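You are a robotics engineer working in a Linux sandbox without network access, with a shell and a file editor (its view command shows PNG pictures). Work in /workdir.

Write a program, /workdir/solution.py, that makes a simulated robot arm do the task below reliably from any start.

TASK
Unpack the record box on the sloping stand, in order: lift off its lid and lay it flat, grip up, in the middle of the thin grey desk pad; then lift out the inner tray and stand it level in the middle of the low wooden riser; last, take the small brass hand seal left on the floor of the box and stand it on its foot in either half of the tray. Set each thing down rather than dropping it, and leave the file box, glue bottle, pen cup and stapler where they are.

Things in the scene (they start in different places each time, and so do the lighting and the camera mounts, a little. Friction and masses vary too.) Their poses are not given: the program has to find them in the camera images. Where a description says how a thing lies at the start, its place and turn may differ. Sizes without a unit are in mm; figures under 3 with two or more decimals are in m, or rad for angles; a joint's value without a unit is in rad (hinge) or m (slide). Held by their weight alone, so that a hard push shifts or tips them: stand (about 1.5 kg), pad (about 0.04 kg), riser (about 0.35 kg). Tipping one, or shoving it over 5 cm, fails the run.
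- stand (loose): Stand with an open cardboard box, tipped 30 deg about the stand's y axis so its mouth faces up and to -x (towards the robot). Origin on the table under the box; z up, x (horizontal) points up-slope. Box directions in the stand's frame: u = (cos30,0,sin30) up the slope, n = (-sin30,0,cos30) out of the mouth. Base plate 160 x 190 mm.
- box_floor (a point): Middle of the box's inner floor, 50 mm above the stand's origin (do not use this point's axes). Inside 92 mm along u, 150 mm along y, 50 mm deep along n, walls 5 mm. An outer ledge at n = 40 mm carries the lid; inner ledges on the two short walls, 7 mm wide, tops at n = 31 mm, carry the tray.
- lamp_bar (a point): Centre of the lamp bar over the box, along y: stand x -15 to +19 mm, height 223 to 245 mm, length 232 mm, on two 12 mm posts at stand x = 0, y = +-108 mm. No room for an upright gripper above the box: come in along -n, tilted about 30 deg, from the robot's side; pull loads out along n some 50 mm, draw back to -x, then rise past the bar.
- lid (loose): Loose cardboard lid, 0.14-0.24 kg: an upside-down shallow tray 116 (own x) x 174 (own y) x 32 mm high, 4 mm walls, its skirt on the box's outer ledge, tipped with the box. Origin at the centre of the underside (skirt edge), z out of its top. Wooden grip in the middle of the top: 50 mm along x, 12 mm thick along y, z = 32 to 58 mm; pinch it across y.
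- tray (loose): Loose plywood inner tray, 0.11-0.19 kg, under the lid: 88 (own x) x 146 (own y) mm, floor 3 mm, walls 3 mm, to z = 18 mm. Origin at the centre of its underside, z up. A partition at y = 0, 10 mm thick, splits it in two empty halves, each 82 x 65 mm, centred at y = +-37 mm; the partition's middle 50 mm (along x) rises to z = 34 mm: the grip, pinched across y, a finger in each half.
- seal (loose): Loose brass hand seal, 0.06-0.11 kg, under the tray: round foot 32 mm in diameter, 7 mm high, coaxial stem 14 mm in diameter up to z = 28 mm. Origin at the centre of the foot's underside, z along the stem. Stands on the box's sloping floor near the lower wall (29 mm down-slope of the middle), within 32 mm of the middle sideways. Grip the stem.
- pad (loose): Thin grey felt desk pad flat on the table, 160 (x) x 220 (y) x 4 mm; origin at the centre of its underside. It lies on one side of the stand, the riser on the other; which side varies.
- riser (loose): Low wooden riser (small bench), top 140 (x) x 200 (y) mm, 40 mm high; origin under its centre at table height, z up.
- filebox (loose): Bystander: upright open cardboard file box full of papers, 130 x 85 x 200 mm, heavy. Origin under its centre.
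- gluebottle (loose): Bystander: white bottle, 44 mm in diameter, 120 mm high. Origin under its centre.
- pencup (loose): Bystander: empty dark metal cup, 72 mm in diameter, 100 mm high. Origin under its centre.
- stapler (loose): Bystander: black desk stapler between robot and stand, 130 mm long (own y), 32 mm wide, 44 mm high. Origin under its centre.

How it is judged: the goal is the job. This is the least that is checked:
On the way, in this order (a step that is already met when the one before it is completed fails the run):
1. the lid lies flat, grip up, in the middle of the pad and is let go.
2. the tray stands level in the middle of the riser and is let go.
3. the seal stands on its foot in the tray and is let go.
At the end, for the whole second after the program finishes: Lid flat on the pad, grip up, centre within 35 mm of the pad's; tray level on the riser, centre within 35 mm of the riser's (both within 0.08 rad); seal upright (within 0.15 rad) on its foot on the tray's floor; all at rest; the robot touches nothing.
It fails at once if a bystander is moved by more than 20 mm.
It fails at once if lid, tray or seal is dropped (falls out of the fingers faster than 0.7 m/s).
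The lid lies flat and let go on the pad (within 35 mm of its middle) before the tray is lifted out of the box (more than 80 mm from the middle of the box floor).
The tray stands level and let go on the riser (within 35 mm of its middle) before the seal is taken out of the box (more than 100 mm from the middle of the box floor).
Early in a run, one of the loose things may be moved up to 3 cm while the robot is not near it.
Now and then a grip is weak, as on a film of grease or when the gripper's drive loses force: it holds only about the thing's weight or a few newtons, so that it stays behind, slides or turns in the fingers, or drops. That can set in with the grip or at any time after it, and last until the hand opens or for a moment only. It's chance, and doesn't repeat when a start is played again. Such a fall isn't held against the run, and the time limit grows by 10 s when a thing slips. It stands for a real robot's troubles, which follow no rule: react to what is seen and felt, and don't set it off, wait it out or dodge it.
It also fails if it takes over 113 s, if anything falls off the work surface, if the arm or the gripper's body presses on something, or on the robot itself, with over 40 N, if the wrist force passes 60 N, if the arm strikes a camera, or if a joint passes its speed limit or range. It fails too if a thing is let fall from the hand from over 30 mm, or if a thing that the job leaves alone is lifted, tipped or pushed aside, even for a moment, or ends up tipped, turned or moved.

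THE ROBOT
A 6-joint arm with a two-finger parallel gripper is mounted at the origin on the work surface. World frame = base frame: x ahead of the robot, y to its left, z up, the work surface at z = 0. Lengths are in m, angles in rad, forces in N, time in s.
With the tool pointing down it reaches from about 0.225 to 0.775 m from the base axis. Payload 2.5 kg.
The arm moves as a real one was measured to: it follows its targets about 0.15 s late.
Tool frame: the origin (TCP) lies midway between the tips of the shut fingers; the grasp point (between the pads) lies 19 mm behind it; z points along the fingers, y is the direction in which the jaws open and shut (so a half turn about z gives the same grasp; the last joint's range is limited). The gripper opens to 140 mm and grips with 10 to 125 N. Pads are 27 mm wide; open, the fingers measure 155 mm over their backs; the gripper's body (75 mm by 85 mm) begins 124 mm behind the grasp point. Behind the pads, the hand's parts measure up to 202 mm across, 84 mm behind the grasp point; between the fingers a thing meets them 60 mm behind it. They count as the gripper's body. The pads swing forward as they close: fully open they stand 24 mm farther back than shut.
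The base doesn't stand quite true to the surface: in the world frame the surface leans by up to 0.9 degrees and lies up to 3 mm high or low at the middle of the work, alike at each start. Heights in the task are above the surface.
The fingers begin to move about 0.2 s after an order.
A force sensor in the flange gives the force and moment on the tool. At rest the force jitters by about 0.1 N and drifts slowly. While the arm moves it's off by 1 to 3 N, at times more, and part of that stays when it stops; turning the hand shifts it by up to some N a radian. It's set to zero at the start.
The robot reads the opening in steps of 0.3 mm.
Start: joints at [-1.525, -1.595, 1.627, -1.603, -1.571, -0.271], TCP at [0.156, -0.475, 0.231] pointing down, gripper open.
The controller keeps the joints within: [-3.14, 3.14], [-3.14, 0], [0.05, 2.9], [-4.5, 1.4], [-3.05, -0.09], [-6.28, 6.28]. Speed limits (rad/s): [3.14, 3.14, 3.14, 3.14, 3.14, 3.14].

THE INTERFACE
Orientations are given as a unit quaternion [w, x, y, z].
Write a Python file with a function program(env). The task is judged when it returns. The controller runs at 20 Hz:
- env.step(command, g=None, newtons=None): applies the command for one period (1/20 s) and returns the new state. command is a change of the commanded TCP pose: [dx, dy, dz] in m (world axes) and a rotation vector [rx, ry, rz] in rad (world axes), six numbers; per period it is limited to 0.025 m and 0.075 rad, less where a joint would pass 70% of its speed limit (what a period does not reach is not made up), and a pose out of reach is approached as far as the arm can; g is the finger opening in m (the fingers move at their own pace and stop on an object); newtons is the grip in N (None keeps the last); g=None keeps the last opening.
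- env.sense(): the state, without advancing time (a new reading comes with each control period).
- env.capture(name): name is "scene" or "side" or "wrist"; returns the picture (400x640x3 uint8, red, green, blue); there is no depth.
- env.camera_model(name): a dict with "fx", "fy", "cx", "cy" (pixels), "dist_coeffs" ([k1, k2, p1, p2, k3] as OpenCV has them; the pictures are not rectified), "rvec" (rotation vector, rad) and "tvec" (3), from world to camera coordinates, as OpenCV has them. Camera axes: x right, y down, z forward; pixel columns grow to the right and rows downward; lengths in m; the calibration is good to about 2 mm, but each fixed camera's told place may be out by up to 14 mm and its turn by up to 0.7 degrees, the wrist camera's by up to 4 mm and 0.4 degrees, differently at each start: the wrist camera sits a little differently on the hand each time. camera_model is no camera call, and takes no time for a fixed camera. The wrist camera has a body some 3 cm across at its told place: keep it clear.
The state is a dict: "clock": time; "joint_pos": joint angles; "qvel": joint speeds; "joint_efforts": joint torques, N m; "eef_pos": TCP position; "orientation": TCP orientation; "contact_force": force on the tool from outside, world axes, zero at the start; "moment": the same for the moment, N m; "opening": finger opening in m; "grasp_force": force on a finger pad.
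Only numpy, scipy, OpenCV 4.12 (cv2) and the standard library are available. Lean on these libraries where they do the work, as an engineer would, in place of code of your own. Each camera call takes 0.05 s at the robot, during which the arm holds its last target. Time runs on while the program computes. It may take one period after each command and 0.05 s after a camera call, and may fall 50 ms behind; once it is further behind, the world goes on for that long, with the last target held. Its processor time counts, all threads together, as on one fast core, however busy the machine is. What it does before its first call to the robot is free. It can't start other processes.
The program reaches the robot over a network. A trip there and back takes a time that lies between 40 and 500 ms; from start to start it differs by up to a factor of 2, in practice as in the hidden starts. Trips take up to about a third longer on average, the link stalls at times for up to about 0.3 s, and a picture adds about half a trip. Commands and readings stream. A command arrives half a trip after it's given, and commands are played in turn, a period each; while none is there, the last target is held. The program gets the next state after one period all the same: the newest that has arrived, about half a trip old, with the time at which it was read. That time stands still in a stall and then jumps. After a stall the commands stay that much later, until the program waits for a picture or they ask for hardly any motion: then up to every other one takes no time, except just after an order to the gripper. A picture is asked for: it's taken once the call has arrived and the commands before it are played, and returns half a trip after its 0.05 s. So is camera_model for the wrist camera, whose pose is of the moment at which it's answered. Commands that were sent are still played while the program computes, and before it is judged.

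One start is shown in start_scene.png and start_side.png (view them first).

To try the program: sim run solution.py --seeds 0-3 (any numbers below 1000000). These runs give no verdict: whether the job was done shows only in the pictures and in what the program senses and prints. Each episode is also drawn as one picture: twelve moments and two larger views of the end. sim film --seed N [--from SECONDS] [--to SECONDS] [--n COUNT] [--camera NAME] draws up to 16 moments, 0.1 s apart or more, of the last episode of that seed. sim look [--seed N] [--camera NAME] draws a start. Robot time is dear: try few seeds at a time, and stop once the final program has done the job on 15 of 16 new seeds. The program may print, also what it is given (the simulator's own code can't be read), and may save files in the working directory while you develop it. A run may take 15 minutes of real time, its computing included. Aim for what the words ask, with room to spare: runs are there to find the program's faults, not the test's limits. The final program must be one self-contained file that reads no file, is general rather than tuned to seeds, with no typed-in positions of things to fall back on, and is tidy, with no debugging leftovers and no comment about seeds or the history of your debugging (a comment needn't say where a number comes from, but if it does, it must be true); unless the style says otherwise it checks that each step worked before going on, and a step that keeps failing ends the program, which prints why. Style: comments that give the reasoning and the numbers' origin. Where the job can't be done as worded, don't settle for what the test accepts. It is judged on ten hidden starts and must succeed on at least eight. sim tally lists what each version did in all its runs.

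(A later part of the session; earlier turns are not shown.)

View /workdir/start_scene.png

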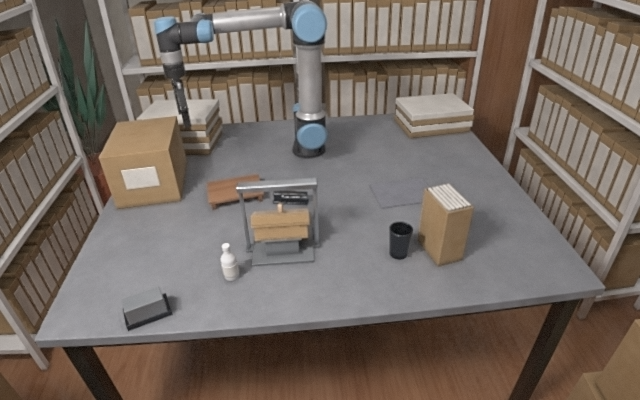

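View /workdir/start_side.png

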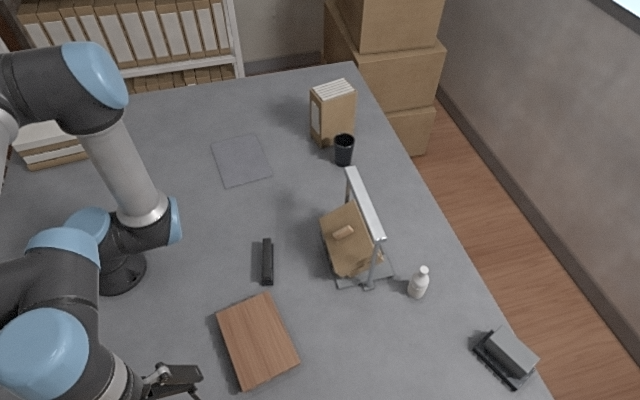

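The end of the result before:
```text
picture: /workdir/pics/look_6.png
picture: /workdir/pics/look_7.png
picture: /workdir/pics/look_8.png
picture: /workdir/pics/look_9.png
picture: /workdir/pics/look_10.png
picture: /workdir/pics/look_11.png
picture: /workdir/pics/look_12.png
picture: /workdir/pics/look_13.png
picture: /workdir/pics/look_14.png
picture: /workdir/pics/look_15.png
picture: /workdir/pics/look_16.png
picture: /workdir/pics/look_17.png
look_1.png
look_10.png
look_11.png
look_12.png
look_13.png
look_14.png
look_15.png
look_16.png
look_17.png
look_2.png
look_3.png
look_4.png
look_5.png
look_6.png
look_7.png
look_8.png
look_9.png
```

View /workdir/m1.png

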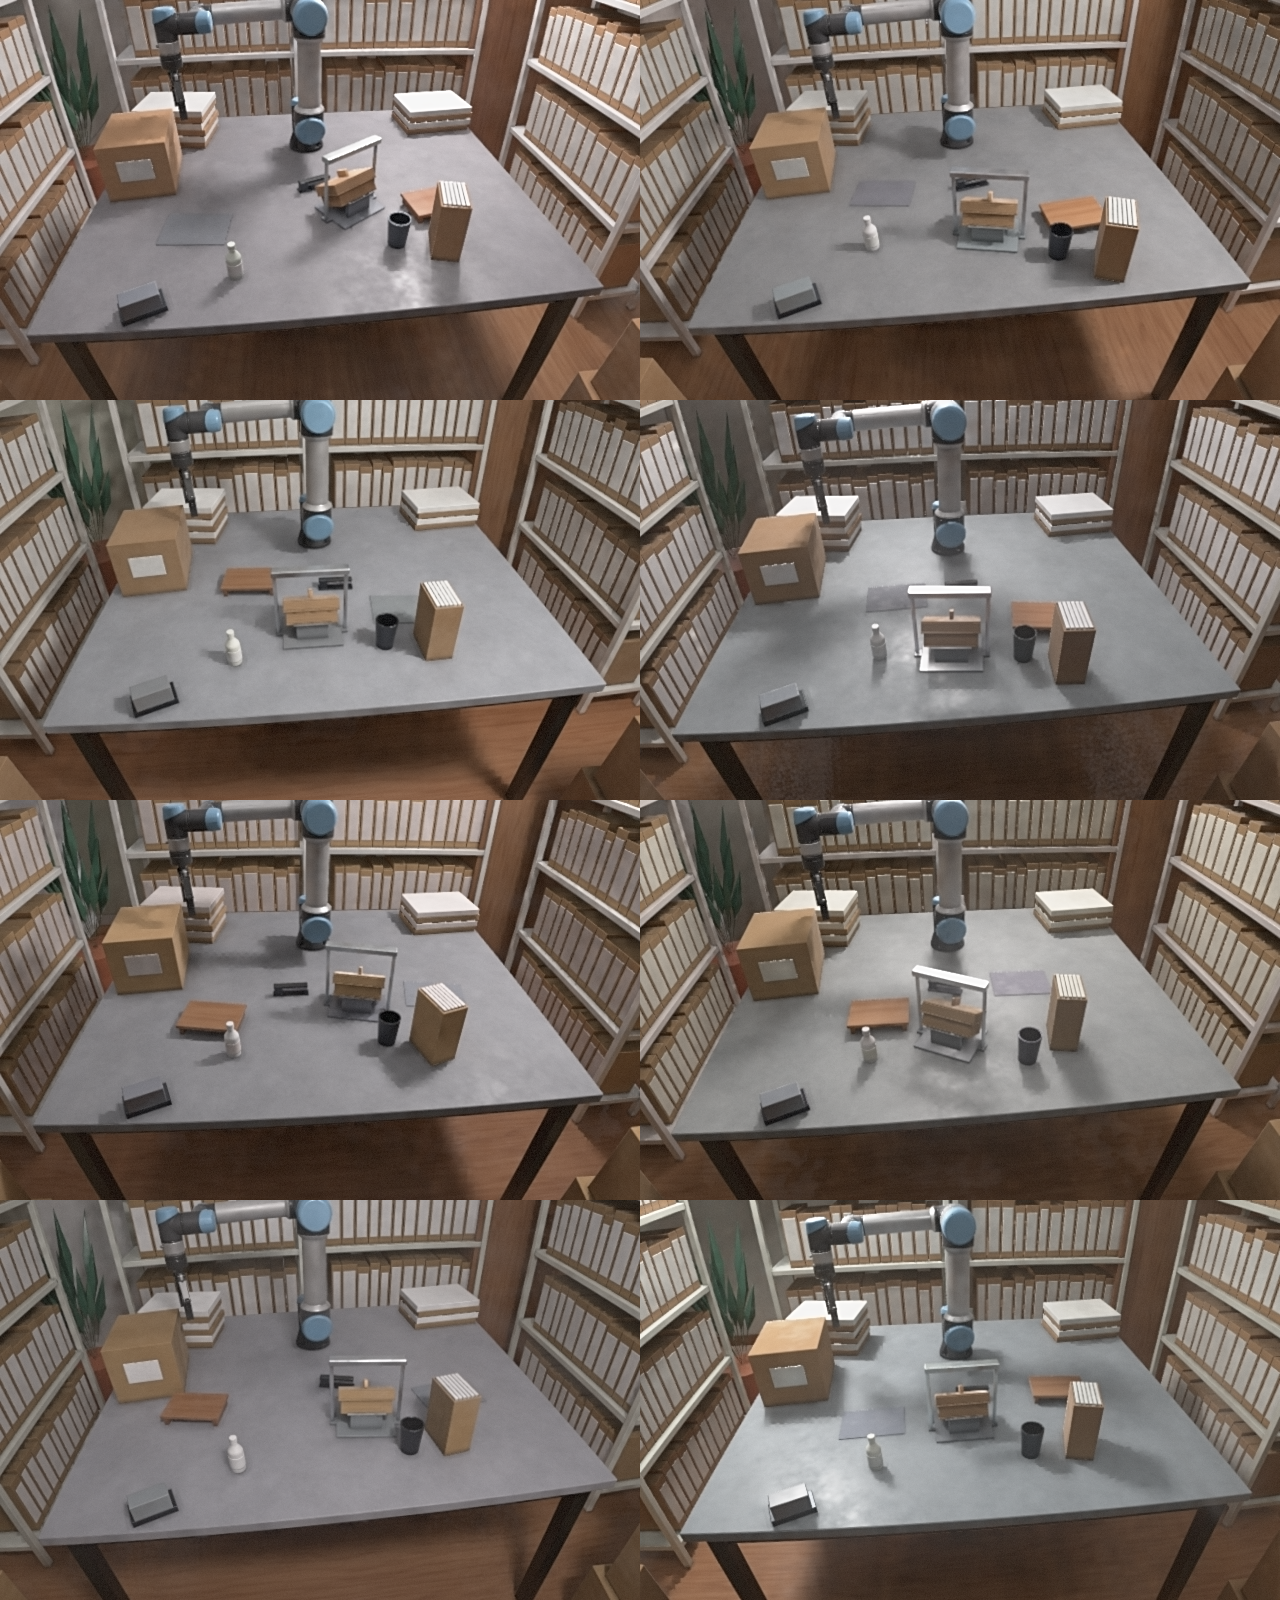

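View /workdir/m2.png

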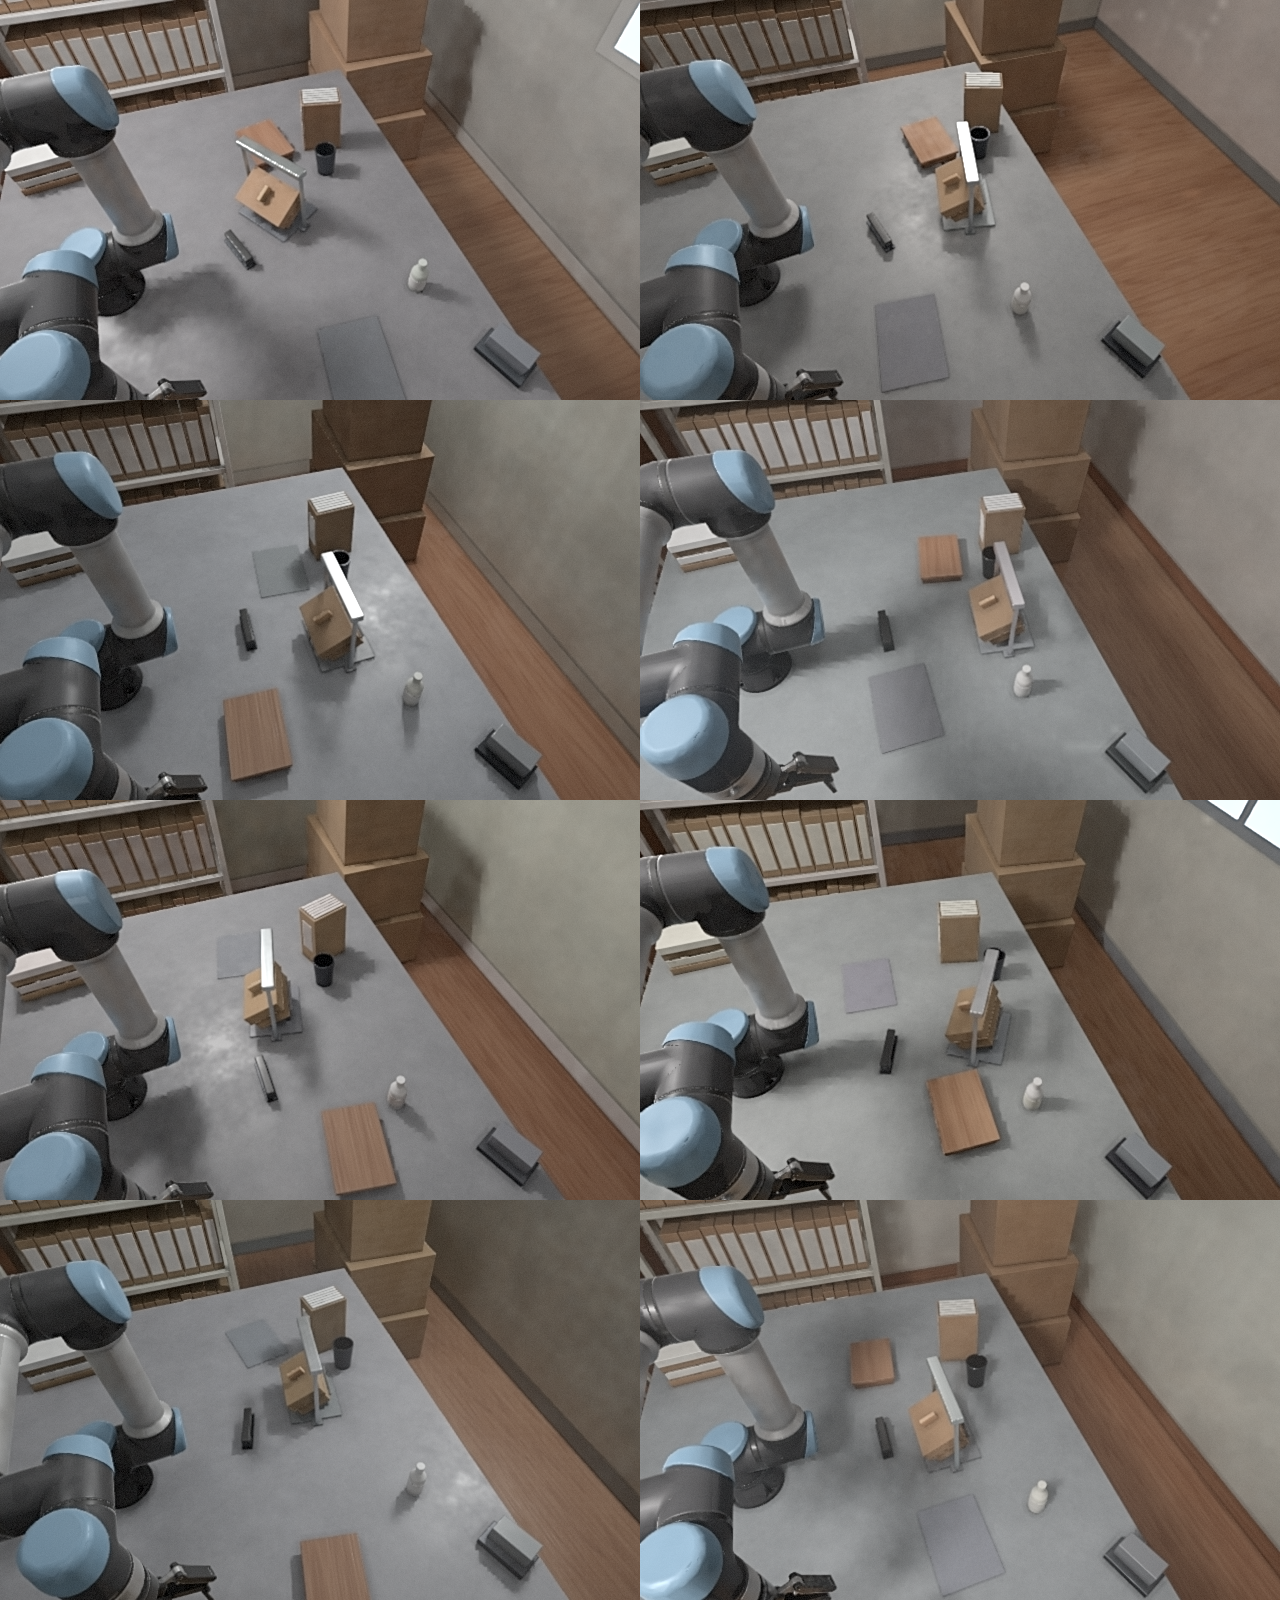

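```bash
mkdir -p /workdir/dev/data; cd /workdir; cat > dev/probe0.py <<'E'
import numpy as np, cv2, time
from scipy.spatial.transform import Rotation as R
np.set_printoptions(precision=4,suppress=True)
def program(env):
    s=env.sense(); print(s)
    for n in ['scene','side','wrist']:
        m=env.camera_model(n); print(n,m)
        Rc=R.from_rotvec(m['rvec']).as_matrix(); C=-Rc.T@np.array(m['tvec']); print('C',C,'R',Rc.T)
    q=s['orientation']; Rt=R.from_quat([q[1],q[2],q[3],q[0]]).as_matrix()
    print('Rt',Rt); print('cam in tool',Rt.T@(C-s['eef_pos']),Rt.T@Rc.T)
    print(env.sense()['clock'])
    env.capture('wrist'); print(env.sense()['clock'])
    for i in range(30):
        s=env.step([0,0,0.01 if i<10 else 0,0,0,0],g=0.04)
        print(i,round(s['clock'],3),np.array(s['eef_pos']),round(s['opening'],4),np.array(s['contact_force']),s['grasp_force'])
    cv2.imwrite('/workdir/dev/w.png',env.capture('wrist')[...,::-1])
    print(env.sense()['clock'], env.step([0]*6)['clock'])
E
time sim run dev/probe0.py --seeds 1
```

```text
seed 1: ran (3.68 s)
  peaks (forces smoothed over 0.04 s; joint_speed as a share of its limit): {'wrist_N': 1.6, 'joint_speed': 0.19}
  printed:
    {'clock': 0.0, 'joint_pos': array([-1.5253, -1.5945,  1.6272, -1.6035, -1.5708, -0.2713]), 'qvel': array([-0.0005,  0.0002,  0.0001, -0.0008,  0.0009,  0.0006]), 'joint_efforts': array([  0.4068, -22.8878, -23.6784,  -2.6356,   0.0408,   0.015 ]), 'eef_pos': array([ 0.1558, -0.4751,  0.2312]), 'orientation': array([ 0.    ,  0.8098, -0.5867, -0.    ]), 'contact_force': array([0., 0., 0.]), 'moment': array([0.0051, 0.0034, 0.0019]), 'grasp_force': 0.0, 'opening': 0.140065}
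    scene {'fx': 420.9415383677289, 'fy': 420.9415383677289, 'cx': 326.0831761416709, 'cy': 192.06809750451353, 'dist_coeffs': array([-0.1015,  0.    ,  0.    ,  0.    ,  0.    ]), 'rvec': array([ 1.6973,  1.5225, -0.8106]), 'tvec': array([-0.0895, -0.2137,  1.8662])}
    C [ 1.671  -0.0995  0.857 ] R [[ 0.1106  0.5513 -0.8269]
     [ 0.9939 -0.0577  0.0944]
     [ 0.0043 -0.8323 -0.5543]]
    side {'fx': 413.3461902694984, 'fy': 413.3461902694984, 'cx': 322.0732843222328, 'cy': 192.88104842870416, 'dist_coeffs': array([0.0243, 0.    , 0.    , 0.    , 0.    ]), 'rvec': array([ 2.4103, -0.4207,  0.1104]), 'tvec': array([-0.5633,  0.2646,  1.1398])}
    C [ 0.389  -0.6953  1.0255] R [[ 0.9442 -0.2704  0.1881]
     [-0.3279 -0.7175  0.6145]
     [-0.0312 -0.6419 -0.7661]]
    wrist {'fx': 362.80613204527424, 'fy': 362.80613204527424, 'cx': 317.90127827344054, 'cy': 197.61980492227167, 'dist_coeffs': array([-0.0606,  0.    ,  0.    ,  0.    ,  0.    ]), 'rvec': array([-0.4864,  3.0435,  0.3701]), 'tvec': array([-0.0194,  0.4535,  0.5813])}
    C [ 0.1618 -0.5569  0.4557] R [[-0.9502 -0.3027 -0.0739]
     [-0.3116  0.9225  0.2279]
     [-0.0008  0.2396 -0.9709]]
    Rt [[ 0.3115 -0.9502 -0.    ]
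     [-0.9502 -0.3115 -0.    ]
     [ 0.      0.     -1.    ]]
    cam in tool [ 0.0796  0.0197 -0.2245] [[ 0.     -0.9709 -0.2396]
     [ 1.      0.0002 -0.0008]
     [ 0.0008 -0.2396  0.9709]]
    0.0833
    0.3667
    0 0.425 [ 0.1558 -0.4751  0.2312] 0.1401 [-0.0541  0.098  -0.1983] 0.0
    1 0.475 [ 0.1558 -0.4751  0.2312] 0.1401 [-0.0121 -0.0738 -0.1213] 0.0
    2 0.525 [ 0.1558 -0.4751  0.2312] 0.1401 [ 0.2551  0.0002 -0.0544] 0.0
    3 0.575 [ 0.1558 -0.4751  0.2312] 0.1401 [ 0.0842 -0.0788 -0.0425] 0.0
    4 0.625 [ 0.1558 -0.4749  0.2324] 0.1401 [ 0.3571  0.4246 -2.2193] 0.0
    5 0.675 [ 0.1557 -0.4748  0.2368] 0.1401 [-0.3192  0.3222 -2.1624] 0.0
    6 0.725 [ 0.1558 -0.475   0.2437] 0.1401 [-0.149  -0.0008 -2.5117] 0.0
    7 0.775 [ 0.1558 -0.4752  0.2521] 0.1321 [ 0.1282  0.5434 -2.1278] 0.0
    8 0.825 [ 0.1558 -0.4753  0.2613] 0.1198 [-0.0403  0.1427 -1.0748] 0.0
    9 0.875 [ 0.1558 -0.4754  0.2709] 0.1072 [-0.276   0.126  -0.7465] 0.0
    10 0.925 [ 0.1558 -0.4754  0.2807] 0.0948 [-0.5315  0.4441 -1.0756] 0.0
    11 0.975 [ 0.1558 -0.4755  0.2905] 0.0822 [ 0.6587 -0.0693 -0.6647] 0.0
    12 1.025 [ 0.1558 -0.4755  0.3005] 0.0696 [-0.3481 -0.0341 -0.4716] 0.0
    13 1.075 [ 0.1558 -0.4755  0.3104] 0.0573 [-0.3347  0.6926  0.2207] 0.0
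    14 1.125 [ 0.1558 -0.4757  0.3193] 0.0447 [0.2189 0.316  1.3967] 0.0
    15 1.175 [ 0.1558 -0.4756  0.3249] 0.0401 [-0.4212  0.553   0.7791] 0.0
    16 1.225 [ 0.1558 -0.4755  0.3279] 0.0401 [-0.2525  0.1168  0.7956] 0.0
    17 1.267 [ 0.1558 -0.4754  0.3293] 0.0401 [0.1013 0.1721 0.7444] 0.0
    18 1.325 [ 0.1558 -0.4752  0.3303] 0.0401 [-0.0744  0.6421  0.348 ] 0.0
    19 1.375 [ 0.1558 -0.4752  0.3307] 0.0401 [0.0063 0.3386 0.2841] 0.0
    20 1.425 [ 0.1558 -0.4752  0.3309] 0.0401 [0.2505 0.1678 0.1   ] 0.0
    21 1.475 [ 0.1558 -0.4751  0.3311] 0.0401 [0.3262 0.2203 0.2028] 0.0
    22 1.525 [ 0.1558 -0.4751  0.3311] 0.0401 [0.2327 0.0433 0.1018] 0.0
    23 1.575 [ 0.1558 -0.4751  0.3311] 0.0401 [ 0.269   0.1286 -0.0751] 0.0
    24 1.625 [ 0.1558 -0.4751  0.3312] 0.0401 [0.0595 0.024  0.2532] 0.0
    25 1.675 [ 0.1558 -0.4751  0.3312] 0.0401 [-0.1018  0.1058 -0.1646] 0.0
    26 1.725 [ 0.1558 -0.4751  0.3312] 0.0401 [ 0.0866 -0.0104  0.0357] 0.0
    27 1.775 [ 0.1558 -0.4751  0.3312] 0.0401 [0.1301 0.246  0.1014] 0.0
    28 1.825 [ 0.1558 -0.4751  0.3312] 0.0401 [-0.0639  0.1689 -0.1053] 0.0
    29 1.875 [ 0.1558 -0.4751  0.3312] 0.0401 [ 0.4457  0.0316 -0.1715] 0.0
    2.1667 2.2167
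seed 1 drawn, picture: /workdir/pics/film_1_1.png
1 run

real	0m10.178s
user	0m0.051s
sys	0m0.004s
```

View /workdir/dev/w.png

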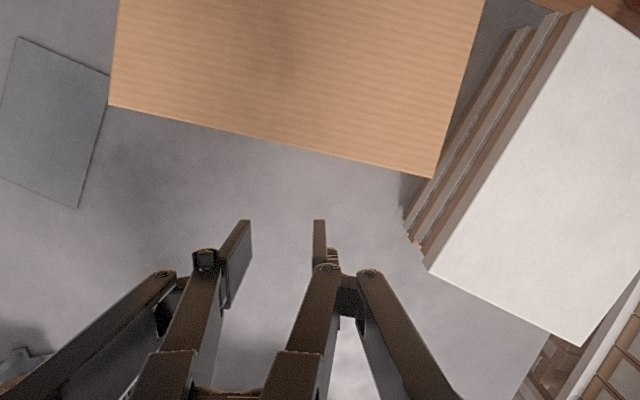

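```bash
cd /workdir; cat > dev/probe1.py <<'E'
import numpy as np, cv2, pickle, zlib
from scipy.spatial.transform import Rotation as R
np.set_printoptions(precision=4,suppress=True)
def rot(s):
    q=s['orientation']; return R.from_quat([q[1],q[2],q[3],q[0]])
def tool(yaw,tilt): return R.from_euler('z',yaw)*R.from_euler('y',-tilt)*R.from_euler('x',np.pi)
def program(env):
    s=env.sense(); st=dict(p=np.array(s['eef_pos']),r=rot(s)); rec=[]
    def shot(n):
        im=env.capture(n); s=env.sense(); rec.append(dict(name=n,im=im,state=s,model=env.camera_model(n))); return im
    def move(p,r,T,g=None):
        p0,r0=st['p'],st['r']; dv=(r*r0.inv()).as_rotvec(); n=int(T*20); last=0
        for i in range(1,n+1):
            t=i/n; a=t**3*(10-15*t+6*t*t); env.step(np.r_[(np.array(p)-p0)*(a-last),dv*(a-last)],g=g); last=a
        st['p'],st['r']=np.array(p),r
        for i in range(6): s=env.step(np.zeros(6))
    tag=zlib.crc32(shot('scene').tobytes())%100000; shot('side'); shot('wrist')
    move([0.34,-0.28,0.42],tool(-0.6,0),2.0,g=0.04); shot('wrist')
    move([0.48,0,0.48],tool(0,0),1.6); shot('wrist')
    move([0.36,0,0.33],tool(0,np.radians(30)),1.6); shot('wrist')
    s=env.sense(); print(tag,s['eef_pos'],s['joint_pos'],s['contact_force'])
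    shot('scene'); shot('side')
    pickle.dump(rec,open(f'/workdir/dev/data/a_{tag}.pkl','wb'))
E
time sim run dev/probe1.py --seeds 0-7; ls -tr dev/data
```

```text
seed 0: ran (9.77 s)
  peaks (forces smoothed over 0.04 s; joint_speed as a share of its limit): {'wrist_N': 0.95, 'joint_speed': 0.45}
  printed:
    87562 [0.36 0.   0.33] [-0.793  -2.4328  2.0385 -1.5614 -1.2066 -0.7212] [-8.5847 -4.6648 -4.4408]
seed 1: ran (10.38 s)
  peaks (forces smoothed over 0.04 s; joint_speed as a share of its limit): {'wrist_N': 0.95, 'joint_speed': 0.45}
  printed:
    54107 [0.36 0.   0.33] [-0.7931 -2.4328  2.0384 -1.5613 -1.2065 -0.7213] [-0.6569  7.642   3.1373]
seed 2: ran (10.09 s)
  peaks (forces smoothed over 0.04 s; joint_speed as a share of its limit): {'wrist_N': 0.95, 'joint_speed': 0.45}
  printed:
    86261 [ 0.36 -0.    0.33] [-0.7932 -2.4328  2.0384 -1.5613 -1.2065 -0.7214] [-0.8367  2.7572  0.9899]
seed 3: ran (11.18 s)
  peaks (forces smoothed over 0.04 s; joint_speed as a share of its limit): {'wrist_N': 0.95, 'joint_speed': 0.45}
  printed:
    46263 [ 0.36 -0.    0.33] [-0.7931 -2.4329  2.0384 -1.5613 -1.2066 -0.7214] [-2.3621  0.3786 -0.7946]
seed 4: ran (10.92 s)
  peaks (forces smoothed over 0.04 s; joint_speed as a share of its limit): {'wrist_N': 0.95, 'joint_speed': 0.45}
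  printed:
    48316 [ 0.36 -0.    0.33] [-0.7931 -2.4329  2.0384 -1.5613 -1.2065 -0.7214] [ 4.4072 -1.6903  0.3649]
seed 5: ran (11.32 s)
  peaks (forces smoothed over 0.04 s; joint_speed as a share of its limit): {'wrist_N': 0.96, 'joint_speed': 0.45}
  printed:
    73417 [0.36 0.   0.33] [-0.793  -2.4328  2.0385 -1.5613 -1.2066 -0.7213] [-6.0819 -3.7478 -2.7611]
seed 6: ran (10.59 s)
  peaks (forces smoothed over 0.04 s; joint_speed as a share of its limit): {'wrist_N': 0.95, 'joint_speed': 0.45}
  printed:
    37857 [0.36 0.   0.33] [-0.7929 -2.4327  2.0384 -1.5614 -1.2066 -0.7213] [-5.2011 -1.807  -1.4821]
seed 7: ran (11.09 s)
  peaks (forces smoothed over 0.04 s; joint_speed as a share of its limit): {'wrist_N': 0.95, 'joint_speed': 0.45}
  printed:
    37363 [0.36 0.   0.33] [-0.7929 -2.4328  2.0385 -1.5614 -1.2066 -0.7212] [-4.5299  1.5138 -0.4302]
seed 0 drawn, picture: /workdir/pics/film_9_0.png
seed 1 drawn, picture: /workdir/pics/film_9_1.png
seed 2 drawn, picture: /workdir/pics/film_9_2.png
seed 3 drawn, picture: /workdir/pics/film_9_3.png
seed 4 drawn, picture: /workdir/pics/film_9_4.png
seed 5 drawn, picture: /workdir/pics/film_9_5.png
seed 6 drawn, picture: /workdir/pics/film_9_6.png
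seed 7 drawn, picture: /workdir/pics/film_9_7.png
8 run
a_86261.pkl
a_54107.pkl
a_87562.pkl
a_46263.pkl
a_48316.pkl
a_37857.pkl
a_73417.pkl
a_37363.pkl

real	0m48.020s
user	0m0.037s
sys	0m0.010s
```

```bash
cd /workdir; cat > dev/mont.py <<'E'
import pickle,cv2,numpy as np
tags=[87562,54107,86261,46263,48316,73417,37857,37363]
for k in range(2):
    rows=[]
    for t in tags[4*k:4*k+4]:
        r=pickle.load(open(f'dev/data/a_{t}.pkl','rb'))
        rows.append(np.hstack([r[i]['im'][...,::-1] for i in (3,4,5)]))
    cv2.imwrite(f'm{k+1}.png',np.vstack(rows))
from scipy.spatial.transform import Rotation as R
np.set_printoptions(precision=4,suppress=True)
for t in tags:
    r=pickle.load(open(f'dev/data/a_{t}.pkl','rb'))
    for i in (2,3,5):
        m=r[i]['model'];s=r[i]['state'];q=s['orientation']; Rt=R.from_quat([q[1],q[2],q[3],q[0]]).as_matrix()
        Rc=R.from_rotvec(m['rvec']).as_matrix(); C=-Rc.T@np.array(m['tvec'])
        print(t,Rt.T@(C-s['eef_pos']),R.from_matrix(Rt.T@Rc.T).as_rotvec(),round(m['fx'],2),round(m['cx'],2),round(m['cy'],2),m['dist_coeffs'][0])
E
python3 dev/mont.py
```

View /workdir/m1.png

View /workdir/m2.png

```text
87562 [ 0.0796  0.0197 -0.2245] [-0.1893 -0.1905  1.5623] 362.81 317.9 197.62 -0.060592142579736295
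87562 [ 0.0796  0.0197 -0.2245] [-0.1893 -0.1905  1.5623] 362.81 317.9 197.62 -0.060592142579736295
87562 [ 0.0796  0.0197 -0.2245] [-0.1893 -0.1905  1.5623] 362.81 317.9 197.62 -0.060592142579736295
54107 [ 0.0796  0.0197 -0.2245] [-0.1893 -0.1905  1.5623] 362.81 317.9 197.62 -0.060592142579736295
54107 [ 0.0796  0.0197 -0.2245] [-0.1893 -0.1905  1.5623] 362.81 317.9 197.62 -0.060592142579736295
54107 [ 0.0796  0.0197 -0.2245] [-0.1893 -0.1905  1.5623] 362.81 317.9 197.62 -0.060592142579736295
86261 [ 0.0796  0.0197 -0.2245] [-0.1893 -0.1905  1.5623] 362.81 317.9 197.62 -0.060592142579736295
86261 [ 0.0796  0.0197 -0.2245] [-0.1893 -0.1906  1.5623] 362.81 317.9 197.62 -0.060592142579736295
86261 [ 0.0796  0.0197 -0.2245] [-0.1893 -0.1905  1.5623] 362.81 317.9 197.62 -0.060592142579736295
46263 [ 0.0796  0.0197 -0.2245] [-0.1893 -0.1905  1.5623] 362.81 317.9 197.62 -0.060592142579736295
46263 [ 0.0796  0.0197 -0.2245] [-0.1893 -0.1905  1.5623] 362.81 317.9 197.62 -0.060592142579736295
46263 [ 0.0796  0.0197 -0.2245] [-0.1893 -0.1905  1.5623] 362.81 317.9 197.62 -0.060592142579736295
48316 [ 0.0796  0.0197 -0.2245] [-0.1893 -0.1905  1.5623] 362.81 317.9 197.62 -0.060592142579736295
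48316 [ 0.0796  0.0197 -0.2245] [-0.1893 -0.1906  1.5623] 362.81 317.9 197.62 -0.060592142579736295
48316 [ 0.0796  0.0197 -0.2245] [-0.1893 -0.1905  1.5623] 362.81 317.9 197.62 -0.060592142579736295
73417 [ 0.0796  0.0198 -0.2245] [-0.1893 -0.1905  1.5623] 362.81 317.9 197.62 -0.060592142579736295
73417 [ 0.0796  0.0197 -0.2245] [-0.1893 -0.1906  1.5623] 362.81 317.9 197.62 -0.060592142579736295
73417 [ 0.0796  0.0197 -0.2245] [-0.1893 -0.1905  1.5623] 362.81 317.9 197.62 -0.060592142579736295
37857 [ 0.0796  0.0198 -0.2245] [-0.1893 -0.1906  1.5623] 362.81 317.9 197.62 -0.060592142579736295
37857 [ 0.0796  0.0197 -0.2245] [-0.1893 -0.1905  1.5623] 362.81 317.9 197.62 -0.060592142579736295
37857 [ 0.0796  0.0197 -0.2245] [-0.1893 -0.1905  1.5623] 362.81 317.9 197.62 -0.060592142579736295
37363 [ 0.0796  0.0197 -0.2245] [-0.1893 -0.1905  1.5623] 362.81 317.9 197.62 -0.060592142579736295
37363 [ 0.0796  0.0197 -0.2245] [-0.1893 -0.1905  1.5623] 362.81 317.9 197.62 -0.060592142579736295
37363 [ 0.0796  0.0197 -0.2245] [-0.1893 -0.1905  1.5623] 362.81 317.9 197.62 -0.060592142579736295
```

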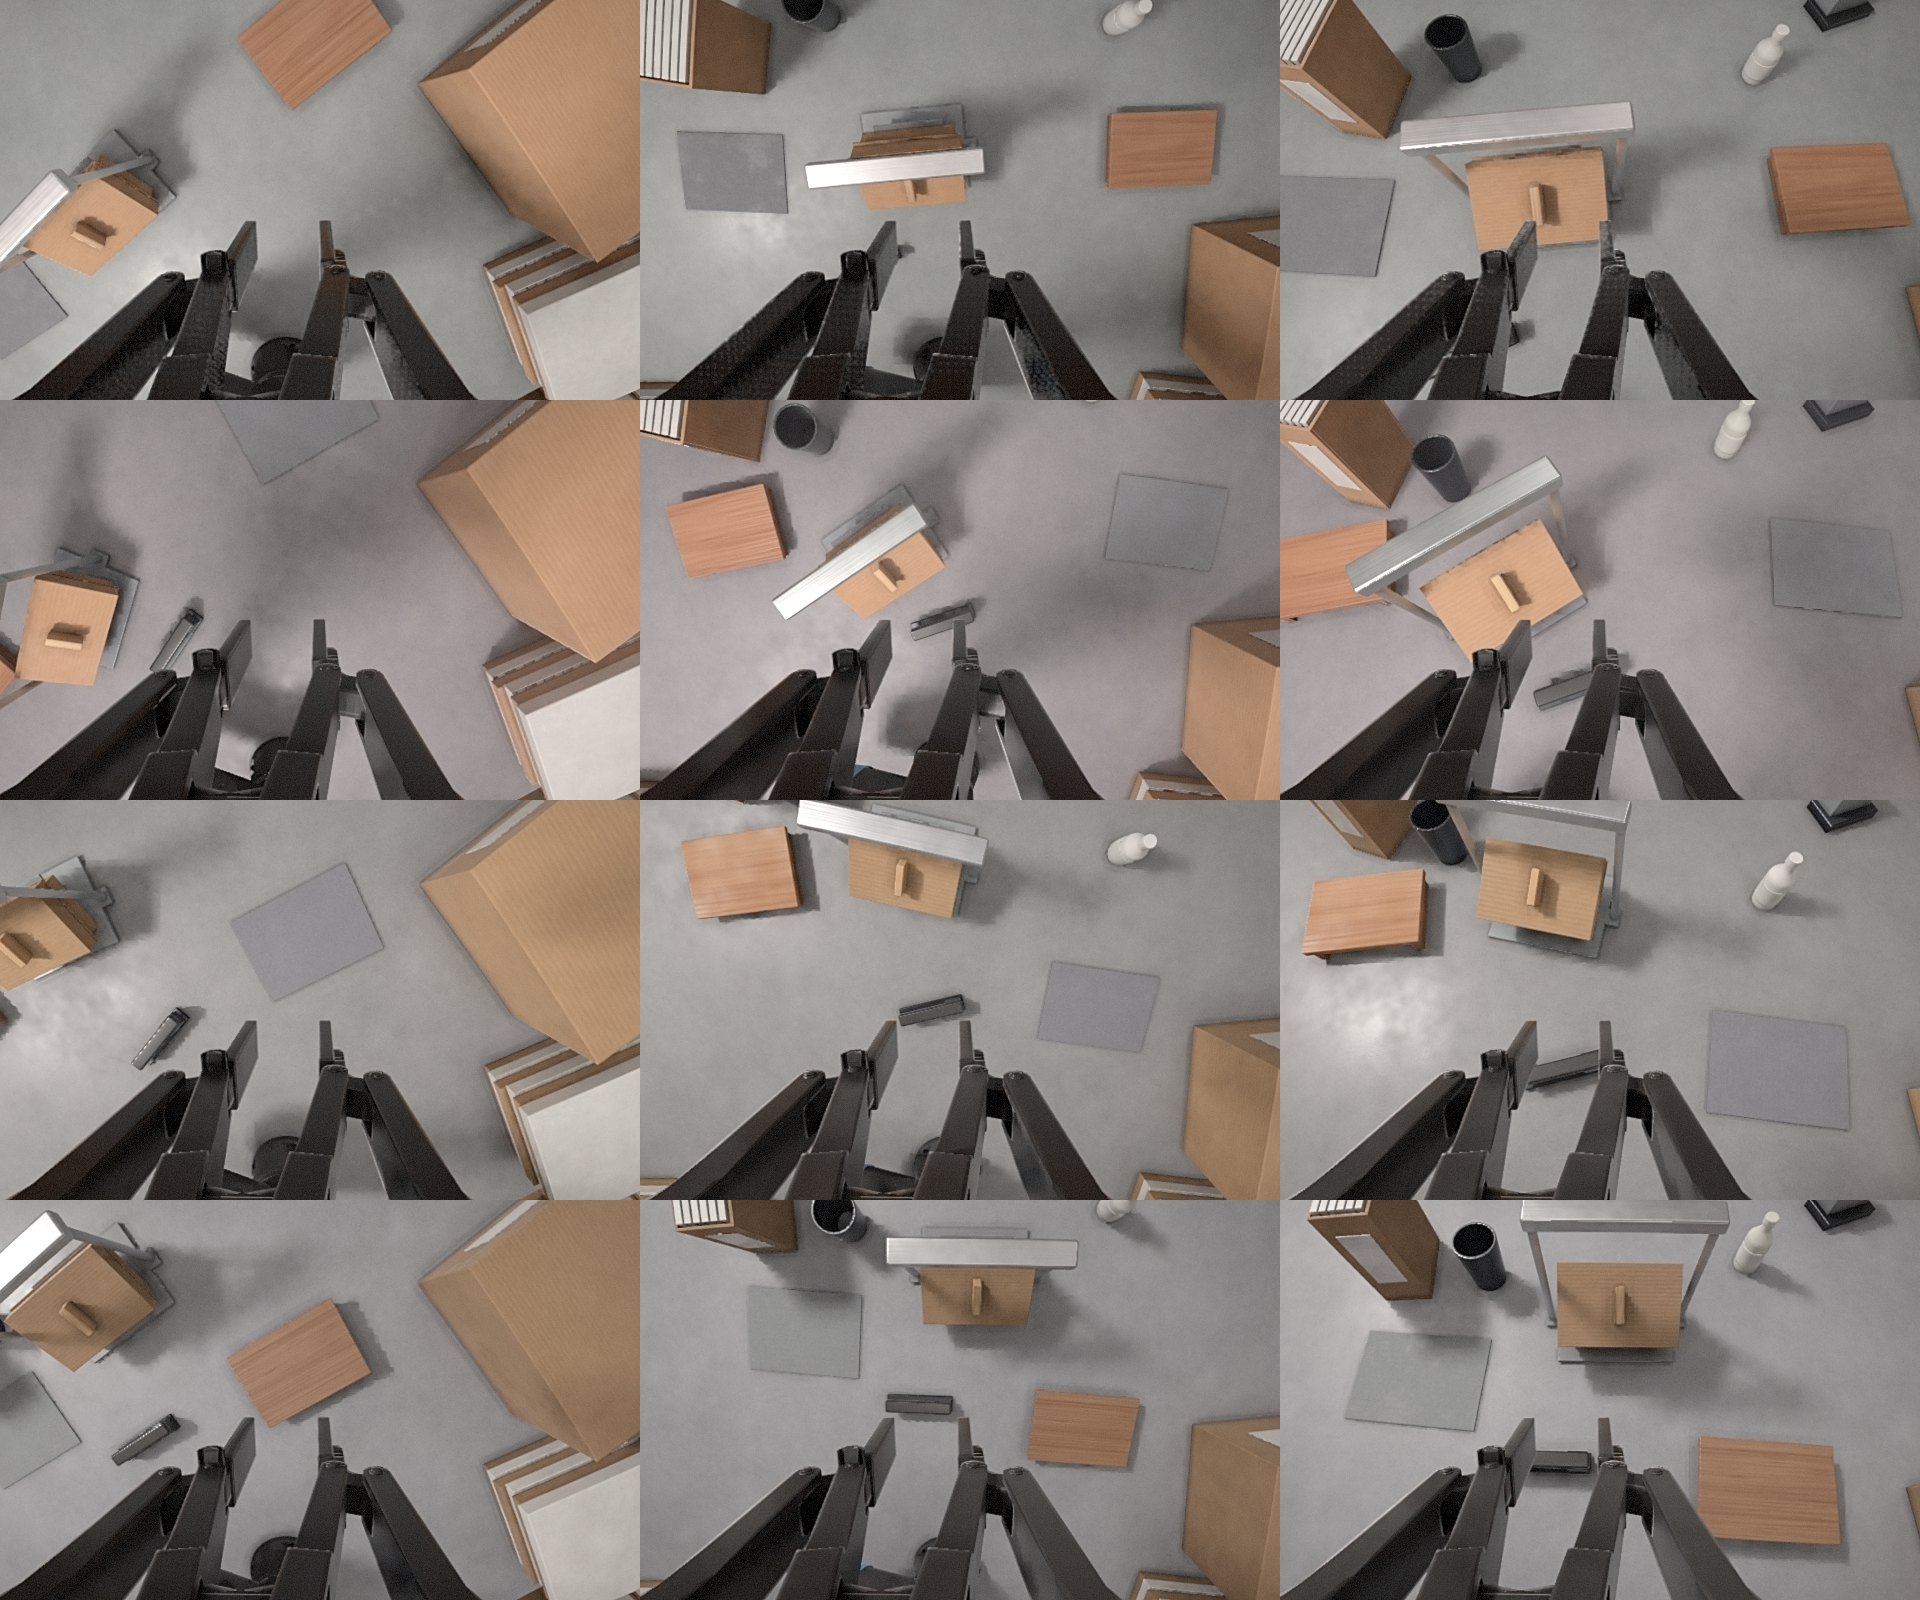

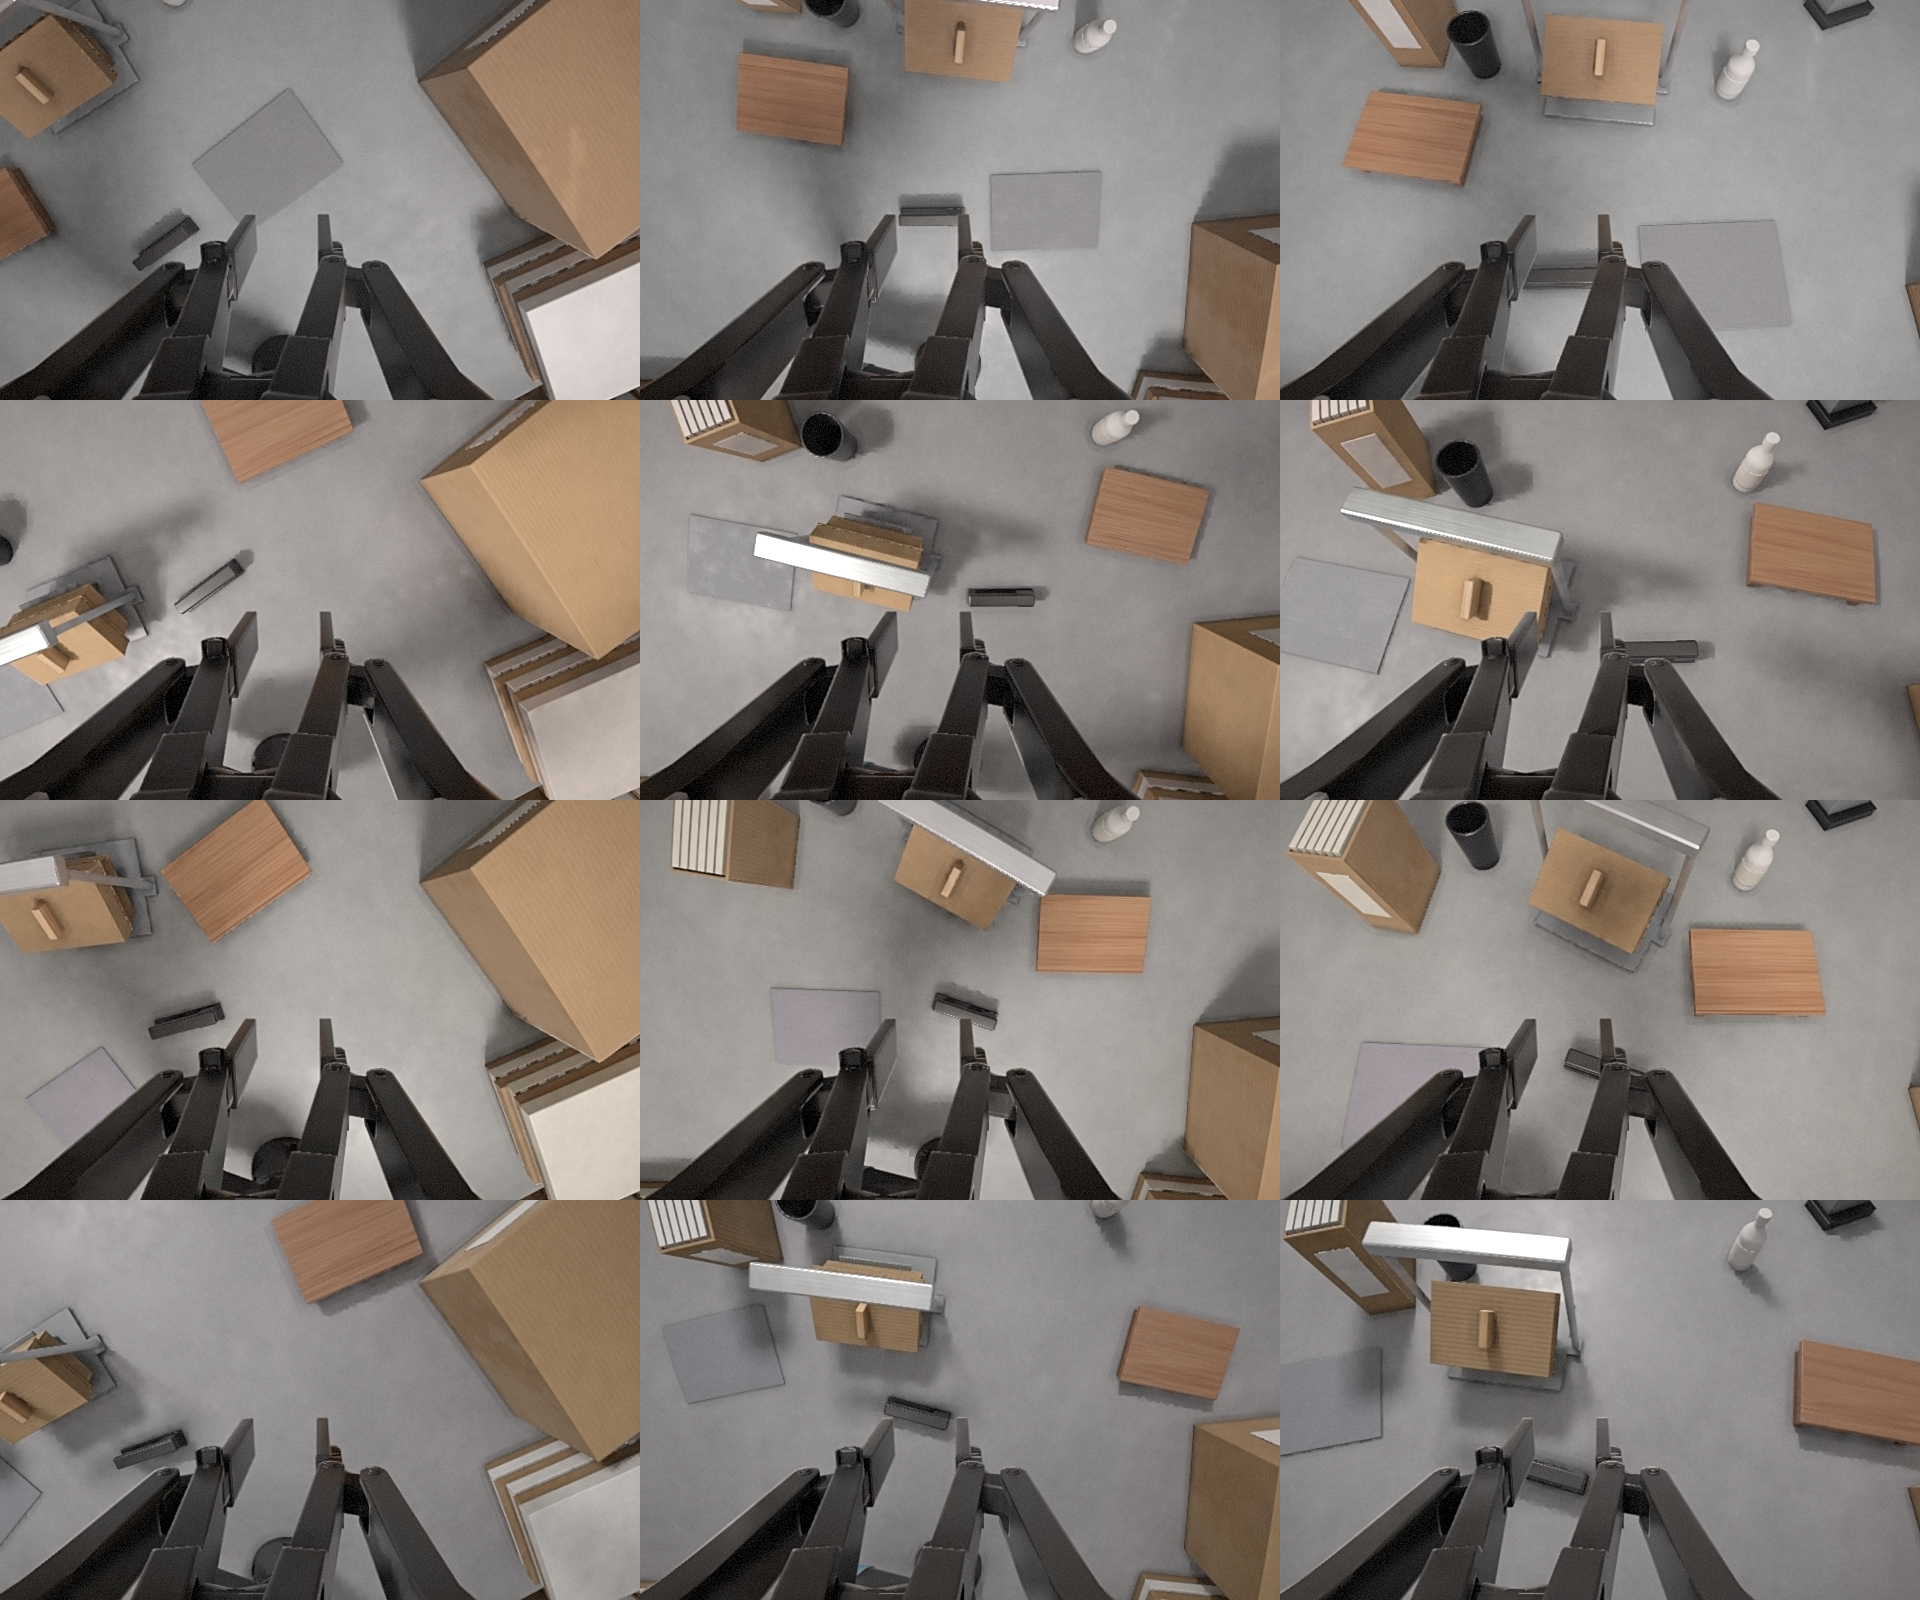

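```bash
cd /workdir; python3 -c "
import pickle,cv2,numpy as np
r=pickle.load(open('dev/data/a_46263.pkl','rb'))
z=lambda im,x,y,w,h,k: cv2.resize(im[y:y+h,x:x+w,::-1],None,fx=k,fy=k,interpolation=cv2.INTER_CUBIC)
a=z(r[2]['im'],80,210,120,120,5);b=z(r[2]['im'],370,210,120,120,5);c=z(r[3]['im'],180,200,180,120,5)[:, :900]
d=z(r[4]['im'],95,75,140,120,5);e=z(r[5]['im'],265,45,140,120,5); r2=pickle.load(open('dev/data/a_87562.pkl','rb'));f=z(r2[5]['im'],190,140,140,120,5)
cv2.imwrite('m1.png',np.vstack([np.hstack([a,b,c]),np.hstack([d,e,f])]))
"
```

View /workdir/m1.png

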